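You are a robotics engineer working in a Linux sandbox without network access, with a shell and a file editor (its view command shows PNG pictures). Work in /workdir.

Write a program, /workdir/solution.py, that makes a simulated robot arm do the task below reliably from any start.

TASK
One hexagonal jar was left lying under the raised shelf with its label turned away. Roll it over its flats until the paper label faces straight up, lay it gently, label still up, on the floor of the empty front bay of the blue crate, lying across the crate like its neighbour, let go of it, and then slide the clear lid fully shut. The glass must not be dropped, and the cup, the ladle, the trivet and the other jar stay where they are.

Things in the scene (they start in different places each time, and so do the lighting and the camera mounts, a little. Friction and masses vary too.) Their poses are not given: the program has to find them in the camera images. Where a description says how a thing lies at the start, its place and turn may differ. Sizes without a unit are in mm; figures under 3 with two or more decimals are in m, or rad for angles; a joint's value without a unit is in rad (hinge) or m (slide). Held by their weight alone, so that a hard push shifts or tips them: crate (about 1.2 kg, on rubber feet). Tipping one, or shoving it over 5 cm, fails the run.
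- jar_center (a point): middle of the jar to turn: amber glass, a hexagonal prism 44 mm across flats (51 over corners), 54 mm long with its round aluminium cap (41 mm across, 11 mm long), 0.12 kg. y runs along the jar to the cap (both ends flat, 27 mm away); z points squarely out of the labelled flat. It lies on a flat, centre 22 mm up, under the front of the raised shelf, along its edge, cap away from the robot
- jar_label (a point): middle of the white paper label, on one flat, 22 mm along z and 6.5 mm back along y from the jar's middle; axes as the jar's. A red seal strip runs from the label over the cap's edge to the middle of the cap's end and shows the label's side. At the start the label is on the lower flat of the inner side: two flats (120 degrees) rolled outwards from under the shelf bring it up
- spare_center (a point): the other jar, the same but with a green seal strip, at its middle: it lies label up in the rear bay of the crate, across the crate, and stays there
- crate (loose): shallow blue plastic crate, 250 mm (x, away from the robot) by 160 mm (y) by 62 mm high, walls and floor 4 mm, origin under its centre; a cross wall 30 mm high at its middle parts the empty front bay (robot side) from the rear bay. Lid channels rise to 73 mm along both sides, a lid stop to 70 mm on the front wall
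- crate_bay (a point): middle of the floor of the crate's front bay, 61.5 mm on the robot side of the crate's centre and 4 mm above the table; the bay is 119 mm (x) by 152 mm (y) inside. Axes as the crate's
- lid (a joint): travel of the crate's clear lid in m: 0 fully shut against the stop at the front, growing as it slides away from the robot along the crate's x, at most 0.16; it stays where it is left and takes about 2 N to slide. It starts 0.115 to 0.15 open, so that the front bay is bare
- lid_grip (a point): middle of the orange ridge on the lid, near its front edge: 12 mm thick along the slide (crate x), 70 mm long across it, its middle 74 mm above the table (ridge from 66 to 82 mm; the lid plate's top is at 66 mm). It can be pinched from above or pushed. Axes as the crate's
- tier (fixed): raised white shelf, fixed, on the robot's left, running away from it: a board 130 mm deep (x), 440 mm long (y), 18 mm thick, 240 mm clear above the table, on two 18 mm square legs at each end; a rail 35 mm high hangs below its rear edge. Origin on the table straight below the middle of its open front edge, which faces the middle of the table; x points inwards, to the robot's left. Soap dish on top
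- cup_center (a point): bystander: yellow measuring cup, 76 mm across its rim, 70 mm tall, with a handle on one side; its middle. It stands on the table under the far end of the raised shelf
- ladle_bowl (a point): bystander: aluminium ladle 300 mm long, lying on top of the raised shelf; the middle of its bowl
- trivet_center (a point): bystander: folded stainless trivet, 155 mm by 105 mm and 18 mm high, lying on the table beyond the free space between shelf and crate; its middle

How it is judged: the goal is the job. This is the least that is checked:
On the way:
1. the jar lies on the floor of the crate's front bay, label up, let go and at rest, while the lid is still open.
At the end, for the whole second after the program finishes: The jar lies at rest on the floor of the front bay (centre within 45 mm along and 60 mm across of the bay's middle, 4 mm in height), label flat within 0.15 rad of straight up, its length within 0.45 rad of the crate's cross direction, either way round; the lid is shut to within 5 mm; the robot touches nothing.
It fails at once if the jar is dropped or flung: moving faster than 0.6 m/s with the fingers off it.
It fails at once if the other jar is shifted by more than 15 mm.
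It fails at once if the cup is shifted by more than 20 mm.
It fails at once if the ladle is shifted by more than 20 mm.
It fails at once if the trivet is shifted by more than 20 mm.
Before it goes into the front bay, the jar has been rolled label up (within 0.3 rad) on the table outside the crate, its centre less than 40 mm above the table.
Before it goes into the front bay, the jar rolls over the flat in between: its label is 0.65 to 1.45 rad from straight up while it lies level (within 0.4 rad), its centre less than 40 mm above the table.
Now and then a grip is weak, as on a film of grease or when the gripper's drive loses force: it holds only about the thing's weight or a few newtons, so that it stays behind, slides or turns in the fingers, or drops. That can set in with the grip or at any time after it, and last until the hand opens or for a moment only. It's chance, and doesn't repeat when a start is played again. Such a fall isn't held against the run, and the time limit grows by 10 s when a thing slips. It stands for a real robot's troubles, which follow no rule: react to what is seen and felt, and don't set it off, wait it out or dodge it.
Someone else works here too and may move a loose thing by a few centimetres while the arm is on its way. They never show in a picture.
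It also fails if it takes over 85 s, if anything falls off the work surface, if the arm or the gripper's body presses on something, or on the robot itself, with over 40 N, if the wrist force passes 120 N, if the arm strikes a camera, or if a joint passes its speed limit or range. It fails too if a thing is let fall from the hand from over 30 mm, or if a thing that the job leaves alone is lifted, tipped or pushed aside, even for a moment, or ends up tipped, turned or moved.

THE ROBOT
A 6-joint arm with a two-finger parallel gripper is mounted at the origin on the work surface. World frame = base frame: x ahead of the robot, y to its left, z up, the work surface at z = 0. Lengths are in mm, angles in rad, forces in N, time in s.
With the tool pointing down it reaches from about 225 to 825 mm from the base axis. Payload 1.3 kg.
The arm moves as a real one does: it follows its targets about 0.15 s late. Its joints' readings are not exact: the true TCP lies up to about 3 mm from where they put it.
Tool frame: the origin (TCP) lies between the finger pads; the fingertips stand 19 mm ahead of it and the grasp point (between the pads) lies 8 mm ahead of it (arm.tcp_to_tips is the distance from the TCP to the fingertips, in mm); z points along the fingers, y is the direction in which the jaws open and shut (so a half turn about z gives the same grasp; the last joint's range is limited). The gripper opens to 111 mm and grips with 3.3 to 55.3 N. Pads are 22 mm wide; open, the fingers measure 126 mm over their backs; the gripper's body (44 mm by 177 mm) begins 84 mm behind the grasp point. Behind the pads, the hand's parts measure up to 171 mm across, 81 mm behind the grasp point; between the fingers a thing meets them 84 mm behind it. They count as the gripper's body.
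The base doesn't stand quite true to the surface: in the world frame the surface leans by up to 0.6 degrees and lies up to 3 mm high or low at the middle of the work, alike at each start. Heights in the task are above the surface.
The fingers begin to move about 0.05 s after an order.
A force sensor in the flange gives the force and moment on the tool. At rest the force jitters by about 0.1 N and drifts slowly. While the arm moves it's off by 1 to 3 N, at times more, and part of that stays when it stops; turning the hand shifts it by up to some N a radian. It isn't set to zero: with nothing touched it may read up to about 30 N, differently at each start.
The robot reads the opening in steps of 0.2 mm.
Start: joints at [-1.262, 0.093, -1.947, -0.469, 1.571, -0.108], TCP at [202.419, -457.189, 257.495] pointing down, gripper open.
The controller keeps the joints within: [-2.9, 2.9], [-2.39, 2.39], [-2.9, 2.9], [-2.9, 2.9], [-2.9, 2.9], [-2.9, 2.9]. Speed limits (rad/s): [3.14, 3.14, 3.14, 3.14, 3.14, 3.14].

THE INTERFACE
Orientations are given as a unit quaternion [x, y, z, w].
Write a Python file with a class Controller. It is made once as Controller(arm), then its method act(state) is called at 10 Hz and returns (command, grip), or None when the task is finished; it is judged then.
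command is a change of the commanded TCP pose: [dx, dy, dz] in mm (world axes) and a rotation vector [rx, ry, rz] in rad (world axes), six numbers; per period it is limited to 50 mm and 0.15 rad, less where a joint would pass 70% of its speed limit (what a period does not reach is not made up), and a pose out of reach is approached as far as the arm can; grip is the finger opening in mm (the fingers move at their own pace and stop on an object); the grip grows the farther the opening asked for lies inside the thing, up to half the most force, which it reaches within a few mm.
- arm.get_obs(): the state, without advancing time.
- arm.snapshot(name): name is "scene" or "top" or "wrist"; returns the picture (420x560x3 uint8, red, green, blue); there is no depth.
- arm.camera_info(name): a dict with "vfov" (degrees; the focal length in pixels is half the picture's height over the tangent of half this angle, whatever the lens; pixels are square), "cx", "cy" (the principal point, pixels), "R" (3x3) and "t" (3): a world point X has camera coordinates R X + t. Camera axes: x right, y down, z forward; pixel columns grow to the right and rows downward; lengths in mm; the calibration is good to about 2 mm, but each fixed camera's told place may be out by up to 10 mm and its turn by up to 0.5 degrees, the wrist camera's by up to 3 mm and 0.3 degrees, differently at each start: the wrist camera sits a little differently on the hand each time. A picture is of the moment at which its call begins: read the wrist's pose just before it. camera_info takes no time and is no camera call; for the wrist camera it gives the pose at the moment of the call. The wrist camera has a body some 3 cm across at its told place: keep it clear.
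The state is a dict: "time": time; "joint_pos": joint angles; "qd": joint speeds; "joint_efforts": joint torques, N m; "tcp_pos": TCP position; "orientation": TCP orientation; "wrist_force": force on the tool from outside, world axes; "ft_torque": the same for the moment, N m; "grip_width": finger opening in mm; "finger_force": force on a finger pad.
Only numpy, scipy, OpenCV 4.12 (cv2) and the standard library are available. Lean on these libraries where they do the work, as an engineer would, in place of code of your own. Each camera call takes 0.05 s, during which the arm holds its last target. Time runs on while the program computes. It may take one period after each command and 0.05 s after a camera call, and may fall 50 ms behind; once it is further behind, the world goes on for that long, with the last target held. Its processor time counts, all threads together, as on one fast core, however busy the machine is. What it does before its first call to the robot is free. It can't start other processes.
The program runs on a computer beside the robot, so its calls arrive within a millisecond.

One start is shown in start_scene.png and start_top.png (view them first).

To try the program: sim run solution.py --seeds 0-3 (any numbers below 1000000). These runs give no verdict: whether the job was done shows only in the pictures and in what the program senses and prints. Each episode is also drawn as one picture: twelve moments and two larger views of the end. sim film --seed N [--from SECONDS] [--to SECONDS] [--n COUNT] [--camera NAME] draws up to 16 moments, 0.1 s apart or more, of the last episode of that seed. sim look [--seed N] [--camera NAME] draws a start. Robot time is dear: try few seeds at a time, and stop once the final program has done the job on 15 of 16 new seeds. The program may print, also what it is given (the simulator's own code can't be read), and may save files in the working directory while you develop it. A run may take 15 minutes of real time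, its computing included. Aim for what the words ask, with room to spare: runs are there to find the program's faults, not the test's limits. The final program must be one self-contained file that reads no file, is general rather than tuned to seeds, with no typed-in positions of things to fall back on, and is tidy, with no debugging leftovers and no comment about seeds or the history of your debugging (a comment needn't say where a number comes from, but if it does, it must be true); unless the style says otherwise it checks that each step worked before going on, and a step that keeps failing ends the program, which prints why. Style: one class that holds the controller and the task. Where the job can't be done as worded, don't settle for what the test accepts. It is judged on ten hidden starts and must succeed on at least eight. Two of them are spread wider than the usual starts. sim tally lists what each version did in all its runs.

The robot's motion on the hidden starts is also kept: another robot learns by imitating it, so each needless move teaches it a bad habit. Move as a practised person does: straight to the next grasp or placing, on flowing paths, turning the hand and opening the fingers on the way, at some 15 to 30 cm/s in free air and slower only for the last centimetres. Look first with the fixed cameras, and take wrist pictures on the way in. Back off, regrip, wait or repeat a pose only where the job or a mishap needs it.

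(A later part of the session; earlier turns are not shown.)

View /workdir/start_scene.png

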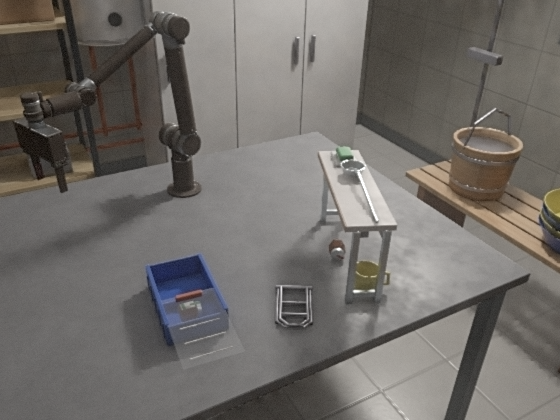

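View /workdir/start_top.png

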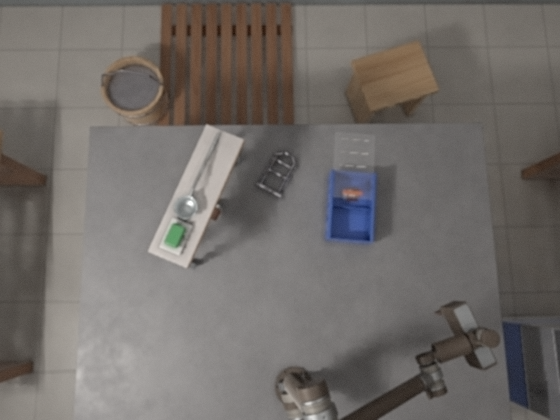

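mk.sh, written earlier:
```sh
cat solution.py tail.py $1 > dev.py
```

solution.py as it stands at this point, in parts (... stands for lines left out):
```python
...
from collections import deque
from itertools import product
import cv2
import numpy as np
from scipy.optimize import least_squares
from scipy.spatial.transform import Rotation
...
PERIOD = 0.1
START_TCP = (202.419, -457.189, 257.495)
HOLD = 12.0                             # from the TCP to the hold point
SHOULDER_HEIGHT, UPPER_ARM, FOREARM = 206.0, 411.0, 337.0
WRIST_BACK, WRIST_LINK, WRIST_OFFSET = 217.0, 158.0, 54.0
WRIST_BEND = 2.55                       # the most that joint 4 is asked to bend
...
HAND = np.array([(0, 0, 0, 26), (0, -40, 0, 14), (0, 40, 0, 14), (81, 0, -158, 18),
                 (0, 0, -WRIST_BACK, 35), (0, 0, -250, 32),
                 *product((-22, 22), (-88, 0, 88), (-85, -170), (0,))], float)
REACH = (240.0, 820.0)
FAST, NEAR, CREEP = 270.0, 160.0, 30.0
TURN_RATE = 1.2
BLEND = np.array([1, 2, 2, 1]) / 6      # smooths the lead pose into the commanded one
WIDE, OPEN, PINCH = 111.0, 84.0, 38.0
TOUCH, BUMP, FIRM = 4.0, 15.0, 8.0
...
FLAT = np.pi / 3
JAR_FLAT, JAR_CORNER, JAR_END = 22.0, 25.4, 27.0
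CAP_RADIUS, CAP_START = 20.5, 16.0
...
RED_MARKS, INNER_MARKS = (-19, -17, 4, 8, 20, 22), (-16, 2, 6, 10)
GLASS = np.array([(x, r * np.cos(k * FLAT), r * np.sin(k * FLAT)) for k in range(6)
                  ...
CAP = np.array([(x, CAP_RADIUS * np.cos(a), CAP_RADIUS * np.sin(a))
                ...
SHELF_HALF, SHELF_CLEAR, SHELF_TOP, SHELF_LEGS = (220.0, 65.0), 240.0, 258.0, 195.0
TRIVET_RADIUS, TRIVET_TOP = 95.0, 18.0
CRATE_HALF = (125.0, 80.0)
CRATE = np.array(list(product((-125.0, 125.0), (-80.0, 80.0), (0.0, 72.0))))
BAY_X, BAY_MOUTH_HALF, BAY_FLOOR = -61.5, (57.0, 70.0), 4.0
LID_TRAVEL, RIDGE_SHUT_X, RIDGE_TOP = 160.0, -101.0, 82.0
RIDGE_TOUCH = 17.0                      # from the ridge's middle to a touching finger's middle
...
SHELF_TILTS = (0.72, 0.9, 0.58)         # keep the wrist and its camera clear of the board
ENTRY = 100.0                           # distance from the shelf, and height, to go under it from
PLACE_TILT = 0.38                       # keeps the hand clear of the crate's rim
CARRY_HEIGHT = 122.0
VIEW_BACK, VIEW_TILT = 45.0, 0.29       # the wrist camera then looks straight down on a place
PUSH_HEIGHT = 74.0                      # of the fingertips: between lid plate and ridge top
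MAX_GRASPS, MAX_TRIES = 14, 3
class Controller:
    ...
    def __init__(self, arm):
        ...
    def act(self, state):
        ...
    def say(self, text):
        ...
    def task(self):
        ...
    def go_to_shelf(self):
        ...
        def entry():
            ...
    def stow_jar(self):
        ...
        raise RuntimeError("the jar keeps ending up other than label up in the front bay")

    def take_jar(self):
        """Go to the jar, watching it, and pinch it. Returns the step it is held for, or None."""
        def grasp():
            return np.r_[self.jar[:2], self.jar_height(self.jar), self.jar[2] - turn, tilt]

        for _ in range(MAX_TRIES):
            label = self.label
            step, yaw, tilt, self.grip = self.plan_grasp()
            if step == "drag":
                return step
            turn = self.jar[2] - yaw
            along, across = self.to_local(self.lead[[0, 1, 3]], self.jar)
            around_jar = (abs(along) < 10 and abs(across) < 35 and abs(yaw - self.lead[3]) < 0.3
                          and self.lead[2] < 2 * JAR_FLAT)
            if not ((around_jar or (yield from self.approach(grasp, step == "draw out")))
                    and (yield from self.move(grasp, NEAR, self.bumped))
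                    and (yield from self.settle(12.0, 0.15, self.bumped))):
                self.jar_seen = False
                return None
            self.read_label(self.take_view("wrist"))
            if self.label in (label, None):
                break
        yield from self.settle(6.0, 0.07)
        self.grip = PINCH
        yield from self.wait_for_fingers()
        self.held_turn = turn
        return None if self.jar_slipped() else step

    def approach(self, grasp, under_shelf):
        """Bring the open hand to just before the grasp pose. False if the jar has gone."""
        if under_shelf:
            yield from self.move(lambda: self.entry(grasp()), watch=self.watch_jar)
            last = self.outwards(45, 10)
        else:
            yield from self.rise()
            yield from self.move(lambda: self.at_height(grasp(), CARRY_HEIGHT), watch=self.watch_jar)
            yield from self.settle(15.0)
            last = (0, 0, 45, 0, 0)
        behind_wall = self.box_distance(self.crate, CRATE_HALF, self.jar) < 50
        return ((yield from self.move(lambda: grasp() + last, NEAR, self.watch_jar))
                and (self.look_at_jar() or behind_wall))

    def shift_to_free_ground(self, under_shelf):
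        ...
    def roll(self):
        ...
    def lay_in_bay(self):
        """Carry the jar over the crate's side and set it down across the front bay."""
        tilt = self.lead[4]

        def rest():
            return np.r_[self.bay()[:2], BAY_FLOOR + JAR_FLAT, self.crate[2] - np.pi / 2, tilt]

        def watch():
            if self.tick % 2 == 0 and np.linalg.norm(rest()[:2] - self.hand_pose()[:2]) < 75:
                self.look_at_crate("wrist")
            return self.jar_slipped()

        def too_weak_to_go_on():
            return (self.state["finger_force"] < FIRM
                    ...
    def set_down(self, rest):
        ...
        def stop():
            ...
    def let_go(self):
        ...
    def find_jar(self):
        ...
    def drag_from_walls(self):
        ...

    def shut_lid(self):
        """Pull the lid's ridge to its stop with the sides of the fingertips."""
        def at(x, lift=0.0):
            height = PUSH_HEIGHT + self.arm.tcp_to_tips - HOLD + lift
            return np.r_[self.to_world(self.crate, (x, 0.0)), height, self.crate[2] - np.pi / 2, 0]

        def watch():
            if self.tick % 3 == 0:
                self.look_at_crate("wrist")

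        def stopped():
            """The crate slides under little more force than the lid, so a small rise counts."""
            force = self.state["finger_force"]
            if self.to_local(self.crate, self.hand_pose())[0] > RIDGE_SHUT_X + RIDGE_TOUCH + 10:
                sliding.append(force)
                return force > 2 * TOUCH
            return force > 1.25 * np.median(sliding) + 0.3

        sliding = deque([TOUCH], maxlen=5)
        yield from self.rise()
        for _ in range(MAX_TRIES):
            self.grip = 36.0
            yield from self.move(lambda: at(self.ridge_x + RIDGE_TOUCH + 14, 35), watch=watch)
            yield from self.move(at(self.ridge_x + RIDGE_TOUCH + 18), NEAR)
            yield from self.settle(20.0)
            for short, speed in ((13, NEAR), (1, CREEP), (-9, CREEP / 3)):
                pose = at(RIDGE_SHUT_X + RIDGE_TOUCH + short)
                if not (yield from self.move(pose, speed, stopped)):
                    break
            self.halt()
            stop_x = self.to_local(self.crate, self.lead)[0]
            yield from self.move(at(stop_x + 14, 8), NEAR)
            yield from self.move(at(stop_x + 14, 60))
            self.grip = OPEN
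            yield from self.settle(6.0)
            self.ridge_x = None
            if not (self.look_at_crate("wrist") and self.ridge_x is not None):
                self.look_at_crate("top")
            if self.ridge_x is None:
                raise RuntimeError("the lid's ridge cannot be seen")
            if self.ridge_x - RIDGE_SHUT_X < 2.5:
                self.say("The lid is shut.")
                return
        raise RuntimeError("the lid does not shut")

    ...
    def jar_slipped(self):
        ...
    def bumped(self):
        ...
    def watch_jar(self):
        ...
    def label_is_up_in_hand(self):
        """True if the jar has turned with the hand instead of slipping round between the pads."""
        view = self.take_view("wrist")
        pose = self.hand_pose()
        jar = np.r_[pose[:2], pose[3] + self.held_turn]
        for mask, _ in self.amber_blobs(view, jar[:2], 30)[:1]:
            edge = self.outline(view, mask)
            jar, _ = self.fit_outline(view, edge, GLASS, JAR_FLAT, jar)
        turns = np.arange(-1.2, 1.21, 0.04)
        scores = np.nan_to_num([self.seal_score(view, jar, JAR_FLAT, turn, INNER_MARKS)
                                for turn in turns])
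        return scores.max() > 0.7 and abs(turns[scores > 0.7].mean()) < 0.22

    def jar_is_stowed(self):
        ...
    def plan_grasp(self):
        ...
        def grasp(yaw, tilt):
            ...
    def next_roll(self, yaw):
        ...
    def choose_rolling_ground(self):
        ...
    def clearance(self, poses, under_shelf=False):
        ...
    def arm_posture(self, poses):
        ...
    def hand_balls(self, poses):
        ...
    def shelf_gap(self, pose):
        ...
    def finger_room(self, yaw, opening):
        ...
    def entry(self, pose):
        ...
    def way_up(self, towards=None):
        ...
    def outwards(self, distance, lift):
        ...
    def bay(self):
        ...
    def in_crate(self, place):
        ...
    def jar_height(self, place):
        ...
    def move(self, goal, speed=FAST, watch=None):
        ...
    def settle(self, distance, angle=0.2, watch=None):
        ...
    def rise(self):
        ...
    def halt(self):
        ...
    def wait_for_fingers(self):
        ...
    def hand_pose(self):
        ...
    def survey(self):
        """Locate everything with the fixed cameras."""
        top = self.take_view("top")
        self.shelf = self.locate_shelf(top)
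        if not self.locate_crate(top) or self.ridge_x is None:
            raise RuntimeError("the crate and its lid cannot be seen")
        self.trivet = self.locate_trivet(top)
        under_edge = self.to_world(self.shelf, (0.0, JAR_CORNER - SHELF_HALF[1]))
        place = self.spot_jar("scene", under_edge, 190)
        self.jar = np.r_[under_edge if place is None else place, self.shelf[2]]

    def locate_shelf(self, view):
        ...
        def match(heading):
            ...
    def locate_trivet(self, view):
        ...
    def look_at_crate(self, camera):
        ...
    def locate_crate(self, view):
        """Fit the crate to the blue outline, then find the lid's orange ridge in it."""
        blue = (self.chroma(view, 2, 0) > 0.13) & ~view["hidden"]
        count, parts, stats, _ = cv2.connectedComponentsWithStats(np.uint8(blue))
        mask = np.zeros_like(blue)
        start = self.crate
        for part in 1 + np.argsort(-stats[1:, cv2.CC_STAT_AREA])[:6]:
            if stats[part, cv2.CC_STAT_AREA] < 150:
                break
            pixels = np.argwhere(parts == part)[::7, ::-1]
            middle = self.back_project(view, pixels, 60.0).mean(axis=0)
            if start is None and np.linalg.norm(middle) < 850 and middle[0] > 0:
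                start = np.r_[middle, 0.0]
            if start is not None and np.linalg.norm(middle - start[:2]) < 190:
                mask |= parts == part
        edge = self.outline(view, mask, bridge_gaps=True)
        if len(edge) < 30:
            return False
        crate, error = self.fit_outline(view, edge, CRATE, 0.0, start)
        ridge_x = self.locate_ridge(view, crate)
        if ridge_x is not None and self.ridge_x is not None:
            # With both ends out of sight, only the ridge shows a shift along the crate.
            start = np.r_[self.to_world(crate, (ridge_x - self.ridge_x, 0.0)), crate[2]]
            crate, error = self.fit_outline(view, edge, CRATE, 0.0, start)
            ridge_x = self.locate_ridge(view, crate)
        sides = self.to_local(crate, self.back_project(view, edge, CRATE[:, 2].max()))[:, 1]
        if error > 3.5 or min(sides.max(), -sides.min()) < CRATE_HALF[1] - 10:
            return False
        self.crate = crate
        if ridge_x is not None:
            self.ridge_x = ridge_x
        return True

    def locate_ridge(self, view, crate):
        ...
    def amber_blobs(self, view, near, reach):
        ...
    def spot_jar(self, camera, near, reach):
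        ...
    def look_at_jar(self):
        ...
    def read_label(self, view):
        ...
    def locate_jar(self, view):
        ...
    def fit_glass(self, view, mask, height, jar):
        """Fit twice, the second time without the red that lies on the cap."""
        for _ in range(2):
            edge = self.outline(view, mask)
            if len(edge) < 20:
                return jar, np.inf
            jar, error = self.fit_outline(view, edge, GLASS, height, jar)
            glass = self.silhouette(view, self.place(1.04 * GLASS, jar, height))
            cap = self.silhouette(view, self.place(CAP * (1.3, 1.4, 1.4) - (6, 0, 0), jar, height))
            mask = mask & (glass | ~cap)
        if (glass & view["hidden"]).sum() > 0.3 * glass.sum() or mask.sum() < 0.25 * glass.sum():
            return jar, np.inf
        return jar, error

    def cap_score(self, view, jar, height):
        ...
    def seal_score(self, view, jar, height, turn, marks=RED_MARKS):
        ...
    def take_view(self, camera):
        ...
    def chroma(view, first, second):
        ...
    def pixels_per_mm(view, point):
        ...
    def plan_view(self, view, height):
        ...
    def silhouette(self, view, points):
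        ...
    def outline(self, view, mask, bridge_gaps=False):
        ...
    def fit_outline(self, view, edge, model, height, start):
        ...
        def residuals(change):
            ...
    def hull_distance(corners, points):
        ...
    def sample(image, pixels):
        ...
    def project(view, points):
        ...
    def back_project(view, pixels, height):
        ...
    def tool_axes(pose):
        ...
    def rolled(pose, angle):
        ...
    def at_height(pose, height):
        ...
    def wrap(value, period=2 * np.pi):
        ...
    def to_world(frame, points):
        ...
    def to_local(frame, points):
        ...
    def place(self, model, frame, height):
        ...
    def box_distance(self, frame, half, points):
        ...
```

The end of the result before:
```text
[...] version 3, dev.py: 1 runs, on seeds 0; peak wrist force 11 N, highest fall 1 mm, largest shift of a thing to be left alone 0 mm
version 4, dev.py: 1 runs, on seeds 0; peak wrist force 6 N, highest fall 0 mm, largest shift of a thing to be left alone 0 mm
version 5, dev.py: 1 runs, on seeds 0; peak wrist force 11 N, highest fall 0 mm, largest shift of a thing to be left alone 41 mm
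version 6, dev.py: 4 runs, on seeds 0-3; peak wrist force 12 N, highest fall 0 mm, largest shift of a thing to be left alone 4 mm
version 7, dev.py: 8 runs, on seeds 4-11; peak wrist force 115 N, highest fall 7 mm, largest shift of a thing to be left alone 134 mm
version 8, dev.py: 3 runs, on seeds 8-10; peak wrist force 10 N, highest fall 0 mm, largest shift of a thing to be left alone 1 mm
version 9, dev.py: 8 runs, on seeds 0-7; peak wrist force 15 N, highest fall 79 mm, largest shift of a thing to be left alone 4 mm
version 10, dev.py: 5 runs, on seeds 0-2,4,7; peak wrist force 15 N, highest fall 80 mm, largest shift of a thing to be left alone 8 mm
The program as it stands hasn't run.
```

```bash
cd /workdir; python3 - <<'E'
s=open('solution.py').read()
def r(a,b):
    global s
    assert s.count(a)==1,a
    s=s.replace(a,b)
r("""            edge = self.outline(view, mask)
            jar, _ = self.fit_outline(view, edge, GLASS, JAR_FLAT, jar)
""","""            edge = self.outline(view, mask)
            if len(edge) >= 20:
                jar, _ = self.fit_outline(view, edge, GLASS, JAR_FLAT, jar)
""")
r("count, parts, stats, _ =","_, parts, stats, _ =")
r("""            yield from self.move(lambda: self.at_height(grasp(), CARRY_HEIGHT), watch=self.watch_jar)
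""","""            yield from self.move(lambda: self.at_height(grasp(), CARRY_HEIGHT), FAST, self.watch_jar)
""") if 0 else None
open('solution.py','w').write(s)
E
awk 'length>100{print FILENAME":"FNR": "length": "$0}' solution.py
for c in $(grep -oE '\b[A-Z][A-Z_]{2,}\b' solution.py | sort -u); do n=$(grep -ow $c solution.py | wc -l); [ $n -lt 2 ] && echo unused $c; done
for f in $(grep -oP 'def \K\w+' solution.py | sort -u); do n=$(grep -ow $f solution.py | wc -l); [ $n -lt 2 ] && echo unusedf $f; done
```

```text
solution.py:188: 101:             yield from self.move(lambda: self.at_height(grasp(), CARRY_HEIGHT), watch=self.watch_jar)
solution.py:253: 101:             if not ((yield from self.move(lambda: self.at_height(rest(), CARRY_HEIGHT), watch=watch))
solution.py:435: 101:             poses = np.array([grasp(by_ends, tilt), self.rolled(grasp(by_ends, tilt), sense * FLAT)])
solution.py:664: 103:             view["hidden"] |= self.silhouette(view, self.place(1.35 * GLASS, pose[[0, 1, 3]], pose[2]))
solution.py:821: 101:         """A smoothed picture, balanced on the grey table, its camera model and its hidden pixels."""
unused BORDER_REPLICATE
unused CHAIN_APPROX_NONE
unused CHAIN_APPROX_SIMPLE
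unused INTER_LINEAR
unused MORPH_GRADIENT
unused MORPH_OPEN
unused TCP
unusedf __init__
unusedf act
```

```bash
cd /workdir; python3 - <<'E'
s=open('solution.py').read()
def r(a,b):
    global s
    assert s.count(a)==1,a
    s=s.replace(a,b)
r("""            yield from self.move(lambda: self.at_height(grasp(), CARRY_HEIGHT), watch=self.watch_jar)
""","""            yield from self.move(lambda: self.at_height(grasp(), CARRY_HEIGHT),
                                 watch=self.watch_jar)
""")
r("""            if not ((yield from self.move(lambda: self.at_height(rest(), CARRY_HEIGHT), watch=watch))
""","""            if not ((yield from self.move(above, watch=watch))
""")
r("""        def watch():
            if self.tick % 2 == 0""","""        def above():
            return self.at_height(rest(), CARRY_HEIGHT)

        def watch():
            if self.tick % 2 == 0""")
r("""            poses = np.array([grasp(by_ends, tilt), self.rolled(grasp(by_ends, tilt), sense * FLAT)])
""","""            start = grasp(by_ends, tilt)
            poses = np.array([start, self.rolled(start, sense * FLAT)])
""")
r("""            view["hidden"] |= self.silhouette(view, self.place(1.35 * GLASS, pose[[0, 1, 3]], pose[2]))
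""","""            held = self.place(1.35 * GLASS, pose[[0, 1, 3]], pose[2])
            view["hidden"] |= self.silhouette(view, held)
""")
r("A smoothed picture, balanced on the grey table, its camera model and its hidden pixels.","A smoothed picture, balanced on the grey table, with camera model and hidden pixels.")
open('solution.py','w').write(s)
E
python3 -m py_compile solution.py && sh mk.sh && sim run dev.py --seeds 20-23 | tee out.txt | grep -v drawn; python3 audit.py $(grep tag out.txt | awk '{print $2}')
```

```text
seed 20: ran (23.96 s, 0.11 s of it while the program computed)
  peaks (forces smoothed over 0.04 s; joint_speed as a share of its limit): {'wrist_N': 8.1, 'joint_speed': 0.43}
  printed:
    tag 38350
      3.2 s  plan draw out [ 0.35  0.72 84.  ] jar [585.27 307.92   0.35] label -2
      7.7 s  plan roll [-0.3  -0.45 84.  ] jar [502.68  27.48  -0.3 ] label -2
     11.4 s  plan roll [-0.31 -0.67 84.  ] jar [496.65  -4.4   -0.31] label -1
     18.4 s  The jar lies label up in the front bay.
     22.6 s  The lid is shut.
seed 21: ran (23.37 s, 0.12 s of it while the program computed)
  peaks (forces smoothed over 0.04 s; joint_speed as a share of its limit): {'wrist_N': 10.52, 'joint_speed': 0.49}
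  printed:
    tag 46741
      2.9 s  plan draw out [-0.2   0.58 84.  ] jar [542.21 276.02  -0.2 ] label -2
      7.1 s  plan roll [-0.26 -0.45 84.  ] jar [522.29  26.51  -0.26] label -2
     10.7 s  plan roll [-0.27 -0.67 84.  ] jar [517.94  -5.58  -0.27] label -1
     17.8 s  The jar lies label up in the front bay.
     22.0 s  The lid is shut.
seed 22: ran (27.42 s, 0.12 s of it while the program computed)
  peaks (forces smoothed over 0.04 s; joint_speed as a share of its limit): {'wrist_N': 11.95, 'joint_speed': 0.42}
  printed:
    tag 71124
      3.2 s  plan draw out [ 0.56  0.72 84.  ] jar [390.26 263.46   0.56] label -2
      7.4 s  plan roll [-0.02 -0.45 84.  ] jar [479.12 -46.64  -0.02] label -2
     11.0 s  plan roll [-0.01 -0.67 84.  ] jar [477.42 -56.87  -0.01] label -1
     12.4 s  plan roll [-0.01 -0.45 84.  ] jar [477.42 -56.87  -0.01] label -2
     15.1 s  plan roll [-0.02 -0.67 84.  ] jar [475.4  -85.97  -0.02] label -1
     21.8 s  The jar lies label up in the front bay.
     26.1 s  The lid is shut.
seed 23: ran (23.65 s, 0.1 s of it while the program computed)
  peaks (forces smoothed over 0.04 s; joint_speed as a share of its limit): {'wrist_N': 9.4, 'joint_speed': 0.41}
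  printed:
    tag 81687
      3.2 s  plan draw out [-0.09  0.72 84.  ] jar [530.04 355.53  -0.09] label -2
      7.6 s  plan roll [-0.17 -0.45 84.  ] jar [477.7   72.84  -0.17] label -2
     11.3 s  plan roll [-0.19 -0.67 84.  ] jar [475.61  39.93  -0.19] label -1
     18.4 s  The jar lies label up in the front bay.
     22.3 s  The lid is shut.
4 run
38350 T22.6 cam 28 hand 28 legs 82 qmax [1.26 0.83 2.5  1.99 2.3  2.01] ff 28-28 
    jar0 [ 16. -26.] jarmoved 2 bay [1. 2.] top-wrist [  2. -15.] shove [-0.7  0.1] ridge -102.0 miss []
46741 T22.0 cam 20 hand 20 legs 12 qmax [1.26 0.81 2.58 1.79 2.24 1.67] ff 28-28 
    jar0 [-90. -37.] jarmoved 1 bay [-3. -3.] top-wrist [11.  5.] shove [-0.9  0.5] ridge -102.0 miss []
71124 T26.1 cam 27 hand 27 legs 53 qmax [1.26 0.8  2.52 1.56 2.22 2.3 ] ff 4-28 
    jar0 [-68. -29.] jarmoved 2 bay [ 0. -2.] top-wrist [-7. -6.] shove [-0.9  0.2] ridge -102.0 miss []
81687 T22.3 cam 27 hand 27 legs 38 qmax [1.26 0.9  2.6  1.65 2.29 1.73] ff 28-28 
    jar0 [-64. -25.] jarmoved 1 bay [ 1. -2.] top-wrist [ 2. -6.] shove [0.2 0.9] ridge -101.5 miss []
```

View /workdir/pics/a.png

```bash
cd /workdir; grep drawn out.txt; sim tally | tail -2
```

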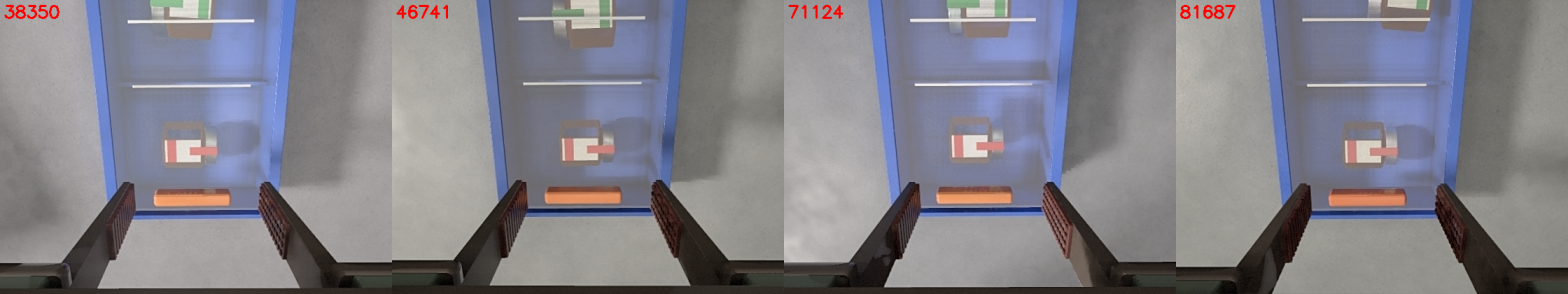

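```text
seed 20 drawn, picture: /workdir/pics/film_44_20.png
seed 21 drawn, picture: /workdir/pics/film_44_21.png
seed 22 drawn, picture: /workdir/pics/film_44_22.png
seed 23 drawn, picture: /workdir/pics/film_44_23.png
version 11, dev.py: 4 runs, on seeds 20-23; peak wrist force 12 N, highest fall 1 mm, largest shift of a thing to be left alone 4 mm
The program as it stands hasn't run.
```

```bash
cd /workdir; sim run solution.py --seeds 100-107 | tee v1.txt; sim tally | tail -2
```

```text
seed 100: ran (24.02 s, 0.23 s of it while the program computed)
  peaks (forces smoothed over 0.04 s; joint_speed as a share of its limit): {'wrist_N': 7.22, 'joint_speed': 0.49}
  printed:
     18.4 s  The jar lies label up in the front bay.
     22.7 s  The lid is shut.
seed 101: ran (23.89 s, 0.19 s of it while the program computed)
  peaks (forces smoothed over 0.04 s; joint_speed as a share of its limit): {'wrist_N': 6.3, 'joint_speed': 0.43}
  printed:
     18.3 s  The jar lies label up in the front bay.
     22.5 s  The lid is shut.
seed 102: ran (23.63 s, 0.13 s of it while the program computed)
  peaks (forces smoothed over 0.04 s; joint_speed as a share of its limit): {'wrist_N': 12.86, 'joint_speed': 0.52}
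  printed:
     17.8 s  The jar lies label up in the front bay.
     22.3 s  The lid is shut.
seed 103: ran (23.27 s, 0.12 s of it while the program computed)
  peaks (forces smoothed over 0.04 s; joint_speed as a share of its limit): {'wrist_N': 9.89, 'joint_speed': 0.42}
  printed:
     18.1 s  The jar lies label up in the front bay.
     21.9 s  The lid is shut.
seed 104: ran (22.44 s, 0.09 s of it while the program computed)
  peaks (forces smoothed over 0.04 s; joint_speed as a share of its limit): {'wrist_N': 10.4, 'joint_speed': 0.51}
  printed:
     16.9 s  The jar lies label up in the front bay.
     21.1 s  The lid is shut.
seed 105: ran (1.48 s, 0.13 s of it while the program computed)
  peaks (forces smoothed over 0.04 s; joint_speed as a share of its limit): {'wrist_N': 0.54, 'joint_speed': 0.01}
  printed:
      0.0 s  Stopping: the crate and its lid cannot be seen.
seed 106: ran (25.08 s, 0.13 s of it while the program computed)
  peaks (forces smoothed over 0.04 s; joint_speed as a share of its limit): {'wrist_N': 16.16, 'joint_speed': 0.53}
  printed:
     19.4 s  The jar lies label up in the front bay.
     23.7 s  The lid is shut.
seed 107: ran (23.47 s, 0.12 s of it while the program computed)
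  peaks (forces smoothed over 0.04 s; joint_speed as a share of its limit): {'wrist_N': 9.19, 'joint_speed': 0.49}
  printed:
     17.9 s  The jar lies label up in the front bay.
     22.1 s  The lid is shut.
seed 100 drawn, picture: /workdir/pics/film_52_100.png
seed 101 drawn, picture: /workdir/pics/film_52_101.png
seed 102 drawn, picture: /workdir/pics/film_52_102.png
seed 103 drawn, picture: /workdir/pics/film_52_103.png
seed 104 drawn, picture: /workdir/pics/film_52_104.png
seed 106 drawn, picture: /workdir/pics/film_52_106.png
seed 107 drawn, picture: /workdir/pics/film_52_107.png
8 run
version 11, dev.py: 4 runs, on seeds 20-23; peak wrist force 12 N, highest fall 1 mm, largest shift of a thing to be left alone 4 mm
version 12, solution.py as it stands: 8 runs, on seeds 100-107; peak wrist force 16 N, highest fall 0 mm, largest shift of a thing to be left alone 4 mm
```

```bash
cd /workdir; sim look --seed 105 --camera top; cat off.py; cat grab.py; ls data | head -50
```

```text
picture: /workdir/pics/look_3.png
import pickle,numpy as np,cv2,time,sys
from solution import *
np.set_printoptions(precision=2,suppress=True,linewidth=200)
class Arm:
    tcp_to_tips=19
    def __init__(s,d): s.d=d
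    def camera_info(s,n): return s.d[n][0]
    def snapshot(s,n): return s.d[n][1]
    def get_obs(s): return s.d['st']
if __name__=='__main__':
  o=[]
  for i in range(8):
    d=pickle.load(open(f'data/s{i}.pkl','rb')); c=Controller(Arm(d)); c.state=d['st']
    t=time.process_time(); c.survey(); t=time.process_time()-t
    c.lead=np.r_[c.jar[:2],22,c.jar[2],.72]; t2=time.process_time(); g=c.choose_rolling_ground(); t2=time.process_time()-t2
    print(i,'shelf',c.shelf,'crate',c.crate,'ridge %.1f'%c.ridge_x,'triv',c.trivet,'jar',c.jar,c.to_local(c.shelf,c.jar),'stage',g,'%.2f %.2f'%(t,t2))
    v=c.take_view('top'); im=d['top'][1][:,:,::-1].copy()
    def poly(P): cv2.polylines(im,[cv2.convexHull(np.int32(np.round(c.project(v,P))))],True,(0,0,255))
    poly(c.place(CRATE,c.crate,0)); poly(c.place(np.array(list(product((-220,220),(-65,65),(0,)))),c.shelf,258))
    poly(c.place(GLASS,g,22)); poly(c.place(GLASS,c.jar,22)); poly(c.place(GLASS*.2,np.r_[c.trivet,0],9))
    o.append(im[90:330,90:450])
  cv2.imwrite('pics/a.png',cv2.resize(np.vstack([np.hstack(o[:4]),np.hstack(o[4:])]),None,fx=1.3,fy=1.3))
import numpy as np, pickle, os, glob
class Controller:
    def __init__(s, arm): s.arm=arm
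    def act(s, st):
        d={'st':st}
        for n in ('scene','top','wrist'):
            d[n]=(s.arm.camera_info(n), s.arm.snapshot(n))
        k=int(abs(d['top'][0]['t'][0]*1000))
        pickle.dump(d,open(f'data/g_{k}.pkl','wb'))
        print(k, [a for a in dir(s.arm) if a[0]!='_'], s.arm.tcp_to_tips)
        print(st)
        for n in ('scene','top','wrist'):
            c=d[n][0]; R=np.array(c['R']); print(n,c, -R.T@np.array(c['t']))
        return None
ex1.pkl
run_117048.pkl
run_38350.pkl
run_39542.pkl
run_45937.pkl
run_46741.pkl
run_50686.pkl
run_52222.pkl
run_59204.pkl
run_59579.pkl
run_65542.pkl
run_71124.pkl
run_71915.pkl
run_74462.pkl
run_81687.pkl
run_86114.pkl
run_94849.pkl
run_a.pkl
run_f45937.pkl
run_f52222.pkl
run_f59204.pkl
run_f65542.pkl
run_f74462.pkl
run_f94849.pkl
run_o117048.pkl
run_o50686.pkl
run_o71915.pkl
s0.pkl
s1.pkl
s2.pkl
s3.pkl
s4.pkl
s5.pkl
s6.pkl
s7.pkl
```

View /workdir/pics/look_3.png

```bash
cd /workdir; sim run grab.py --seeds 105 | head -5 | cut -c1-150; ls data/g_*; python3 -c "
import cv2;print(cv2.imread('pics/look_3.png').shape)"
```

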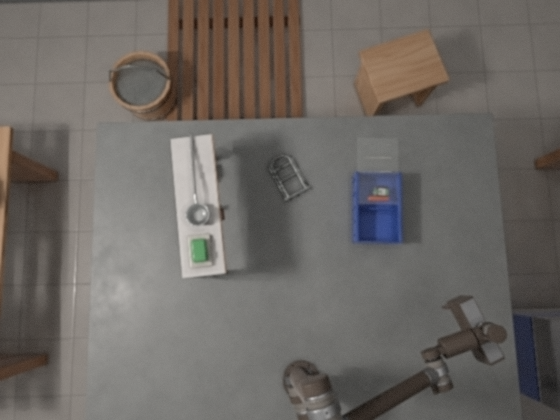

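```text
seed 105: ran (1.45 s)
  peaks (forces smoothed over 0.04 s; joint_speed as a share of its limit): {'wrist_N': 0.54, 'joint_speed': 0.01}
  printed:
    101942 ['IKError', 'camera_info', 'get_obs', 'snapshot', 'tcp_to_tips'] 19.0
    {'time': 0.0, 'joint_pos': array([-1.26298927,  0.10435071, -1.94831253, -0.45878044,  1.57019535,
data/g_101942.pkl
(420, 560, 3)
```

```bash
cd /workdir; cat > t.py <<'E'
from off import *
d=pickle.load(open('data/g_101942.pkl','rb')); c=Controller(Arm(d)); c.state=d['st']
v=c.take_view('top'); print(v['origin'])
blue=(c.chroma(v,2,0)>0.13)&~v['hidden']
_,parts,stats,_=cv2.connectedComponentsWithStats(np.uint8(blue))
for p in 1+np.argsort(-stats[1:,4])[:6]:
    m=c.back_project(v,np.argwhere(parts==p)[::7,::-1],60.).mean(0); print(stats[p],m,np.linalg.norm(m))
print(c.locate_crate(v),c.crate,c.ridge_x)
E
python3 t.py
```

```text
[ 350.36   67.34 1629.31]
[ 352  172   52   72 3220] [ 588.1  -267.51] 646.0795856716599
[ 514  316   25   83 1371] [  81.29 -731.27] 735.7763575219874
False None None
```

```bash
cd /workdir; cat >> t.py <<'E'
mask=parts==1+np.argmax(stats[1:,4])
edge=c.outline(v,mask,True); start=np.r_[588,-267,0.]
cr,err=c.fit_outline(v,edge,CRATE,0.,start); print(len(edge),cr,err,c.locate_ridge(v,cr))
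sides=c.to_local(cr,c.back_project(v,edge,72))[:,1]; print(sides.max(),sides.min())
im=d['top'][1][:,:,::-1].copy(); K=8
im=cv2.resize(im,None,fx=K,fy=K,interpolation=cv2.INTER_NEAREST)
for p in edge: cv2.circle(im,tuple(np.int32(p*K+K/2)),2,(0,255,0),-1)
cv2.polylines(im,[cv2.convexHull(np.int32(c.project(v,c.place(CRATE,cr,0))*K+K/2))],True,(0,0,255))
cv2.imwrite('pics/a.png',im[150*K:260*K,335*K:420*K])
E
python3 t.py
```

View /workdir/pics/a.png

```text
[ 350.36   67.34 1629.31]
[ 352  172   52   72 3220] [ 588.1  -267.51] 646.0795856716599
[ 514  316   25   83 1371] [  81.29 -731.27] 735.7763575219874
False None None
281 [ 596.16 -271.71   -0.05] 3.6719969149155847 32.5
93.51338490984442 -83.40749842592453
```

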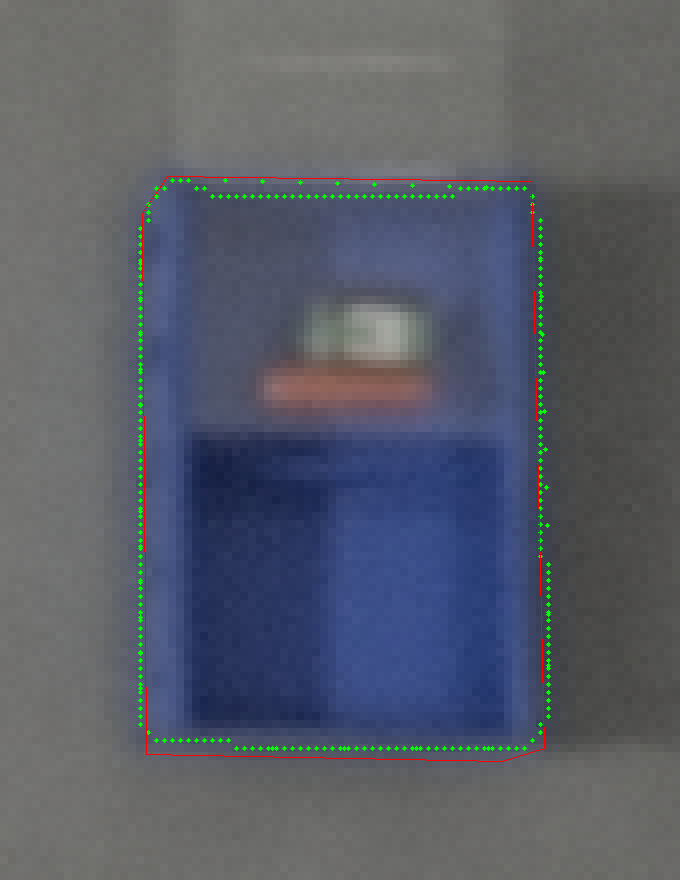

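```bash
cd /workdir; python3 - <<'E'
s=open('solution.py').read()
def r(a,b):
    global s
    assert s.count(a)==1,a
    s=s.replace(a,b)
r("""        if error > 3.5 or min(sides.max(), -sides.min()) < CRATE_HALF[1] - 10:
""","""        tolerance = 2.5 + 1.5 / self.pixels_per_mm(view, np.r_[crate[:2], 0.0])
        if error > tolerance or min(sides.max(), -sides.min()) < CRATE_HALF[1] - 10:
""")
r("""        top = self.take_view("top")
        self.shelf = self.locate_shelf(top)
        if not self.locate_crate(top) or self.ridge_x is None:
            raise RuntimeError("the crate and its lid cannot be seen")
""","""        for _ in range(MAX_TRIES):
            top = self.take_view("top")
            if self.locate_crate(top) and self.ridge_x is not None:
                break
        else:
            raise RuntimeError("the crate and its lid cannot be seen")
        self.shelf = self.locate_shelf(top)
""")
open('solution.py','w').write(s)
E
python3 - <<'E'
from off import *
for i in range(8):
    d=pickle.load(open(f'data/s{i}.pkl','rb'))
    for n in('top','scene'):
        k=d[n][0];R=np.array(k['R']);print(n,-R.T@k['t'],R[2],k['vfov'],k['cx'],k['cy'],end=' | ')
    print()
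E
mkdir -p looks; time (for s in $(seq 200 259); do p=$(sim look --seed $s --camera top | awk '{print $2}'); mv $p looks/top_$s.png; done)
```

```text
top [ 346.07   67.29 1618.98] [ 0.15 -0.   -0.99] 49.95095591825752 276.70849509968366 211.78481188630874 | scene [1666.3  -524.14  978.48] [-0.74  0.39 -0.54] 44.199288283212816 269.3019396881271 210.60219507076985 | 
top [ 340.43   89.42 1597.65] [ 0.16 -0.02 -0.99] 49.95095591825752 276.70849509968366 211.78481188630874 | scene [1652.17 -502.24  975.06] [-0.73  0.38 -0.56] 44.199288283212816 269.3019396881271 210.60219507076985 | 
top [ 341.77   58.87 1603.44] [ 0.16  0.02 -0.99] 49.95095591825752 276.70849509968366 211.78481188630874 | scene [1637.51 -494.71  969.04] [-0.74  0.4  -0.54] 44.199288283212816 269.3019396881271 210.60219507076985 | 
top [ 370.29   55.68 1635.44] [ 0.12 -0.   -0.99] 49.95095591825752 276.70849509968366 211.78481188630874 | scene [1655.82 -494.01  969.96] [-0.75  0.38 -0.54] 44.199288283212816 269.3019396881271 210.60219507076985 | 
top [ 358.     59.72 1619.72] [ 0.15 -0.   -0.99] 49.95095591825752 276.70849509968366 211.78481188630874 | scene [1678.89 -504.58  967.64] [-0.77  0.38 -0.52] 44.199288283212816 269.3019396881271 210.60219507076985 | 
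top [ 346.43   67.25 1628.59] [ 0.15 -0.01 -0.99] 49.95095591825752 276.70849509968366 211.78481188630874 | scene [1680.37 -500.44  973.29] [-0.75  0.38 -0.54] 44.199288283212816 269.3019396881271 210.60219507076985 | 
top [ 336.39   73.07 1598.18] [ 0.17 -0.01 -0.99] 49.95095591825752 276.70849509968366 211.78481188630874 | scene [1669.31 -492.8   982.78] [-0.75  0.37 -0.55] 44.199288283212816 269.3019396881271 210.60219507076985 | 
top [ 324.31   66.54 1607.26] [ 0.17  0.01 -0.98] 49.95095591825752 276.70849509968366 211.78481188630874 | scene [1640.32 -514.46  951.2 ] [-0.74  0.4  -0.54] 44.199288283212816 269.3019396881271 210.60219507076985 | 

real	2m29.133s
user	0m2.755s
sys	0m0.817s
```

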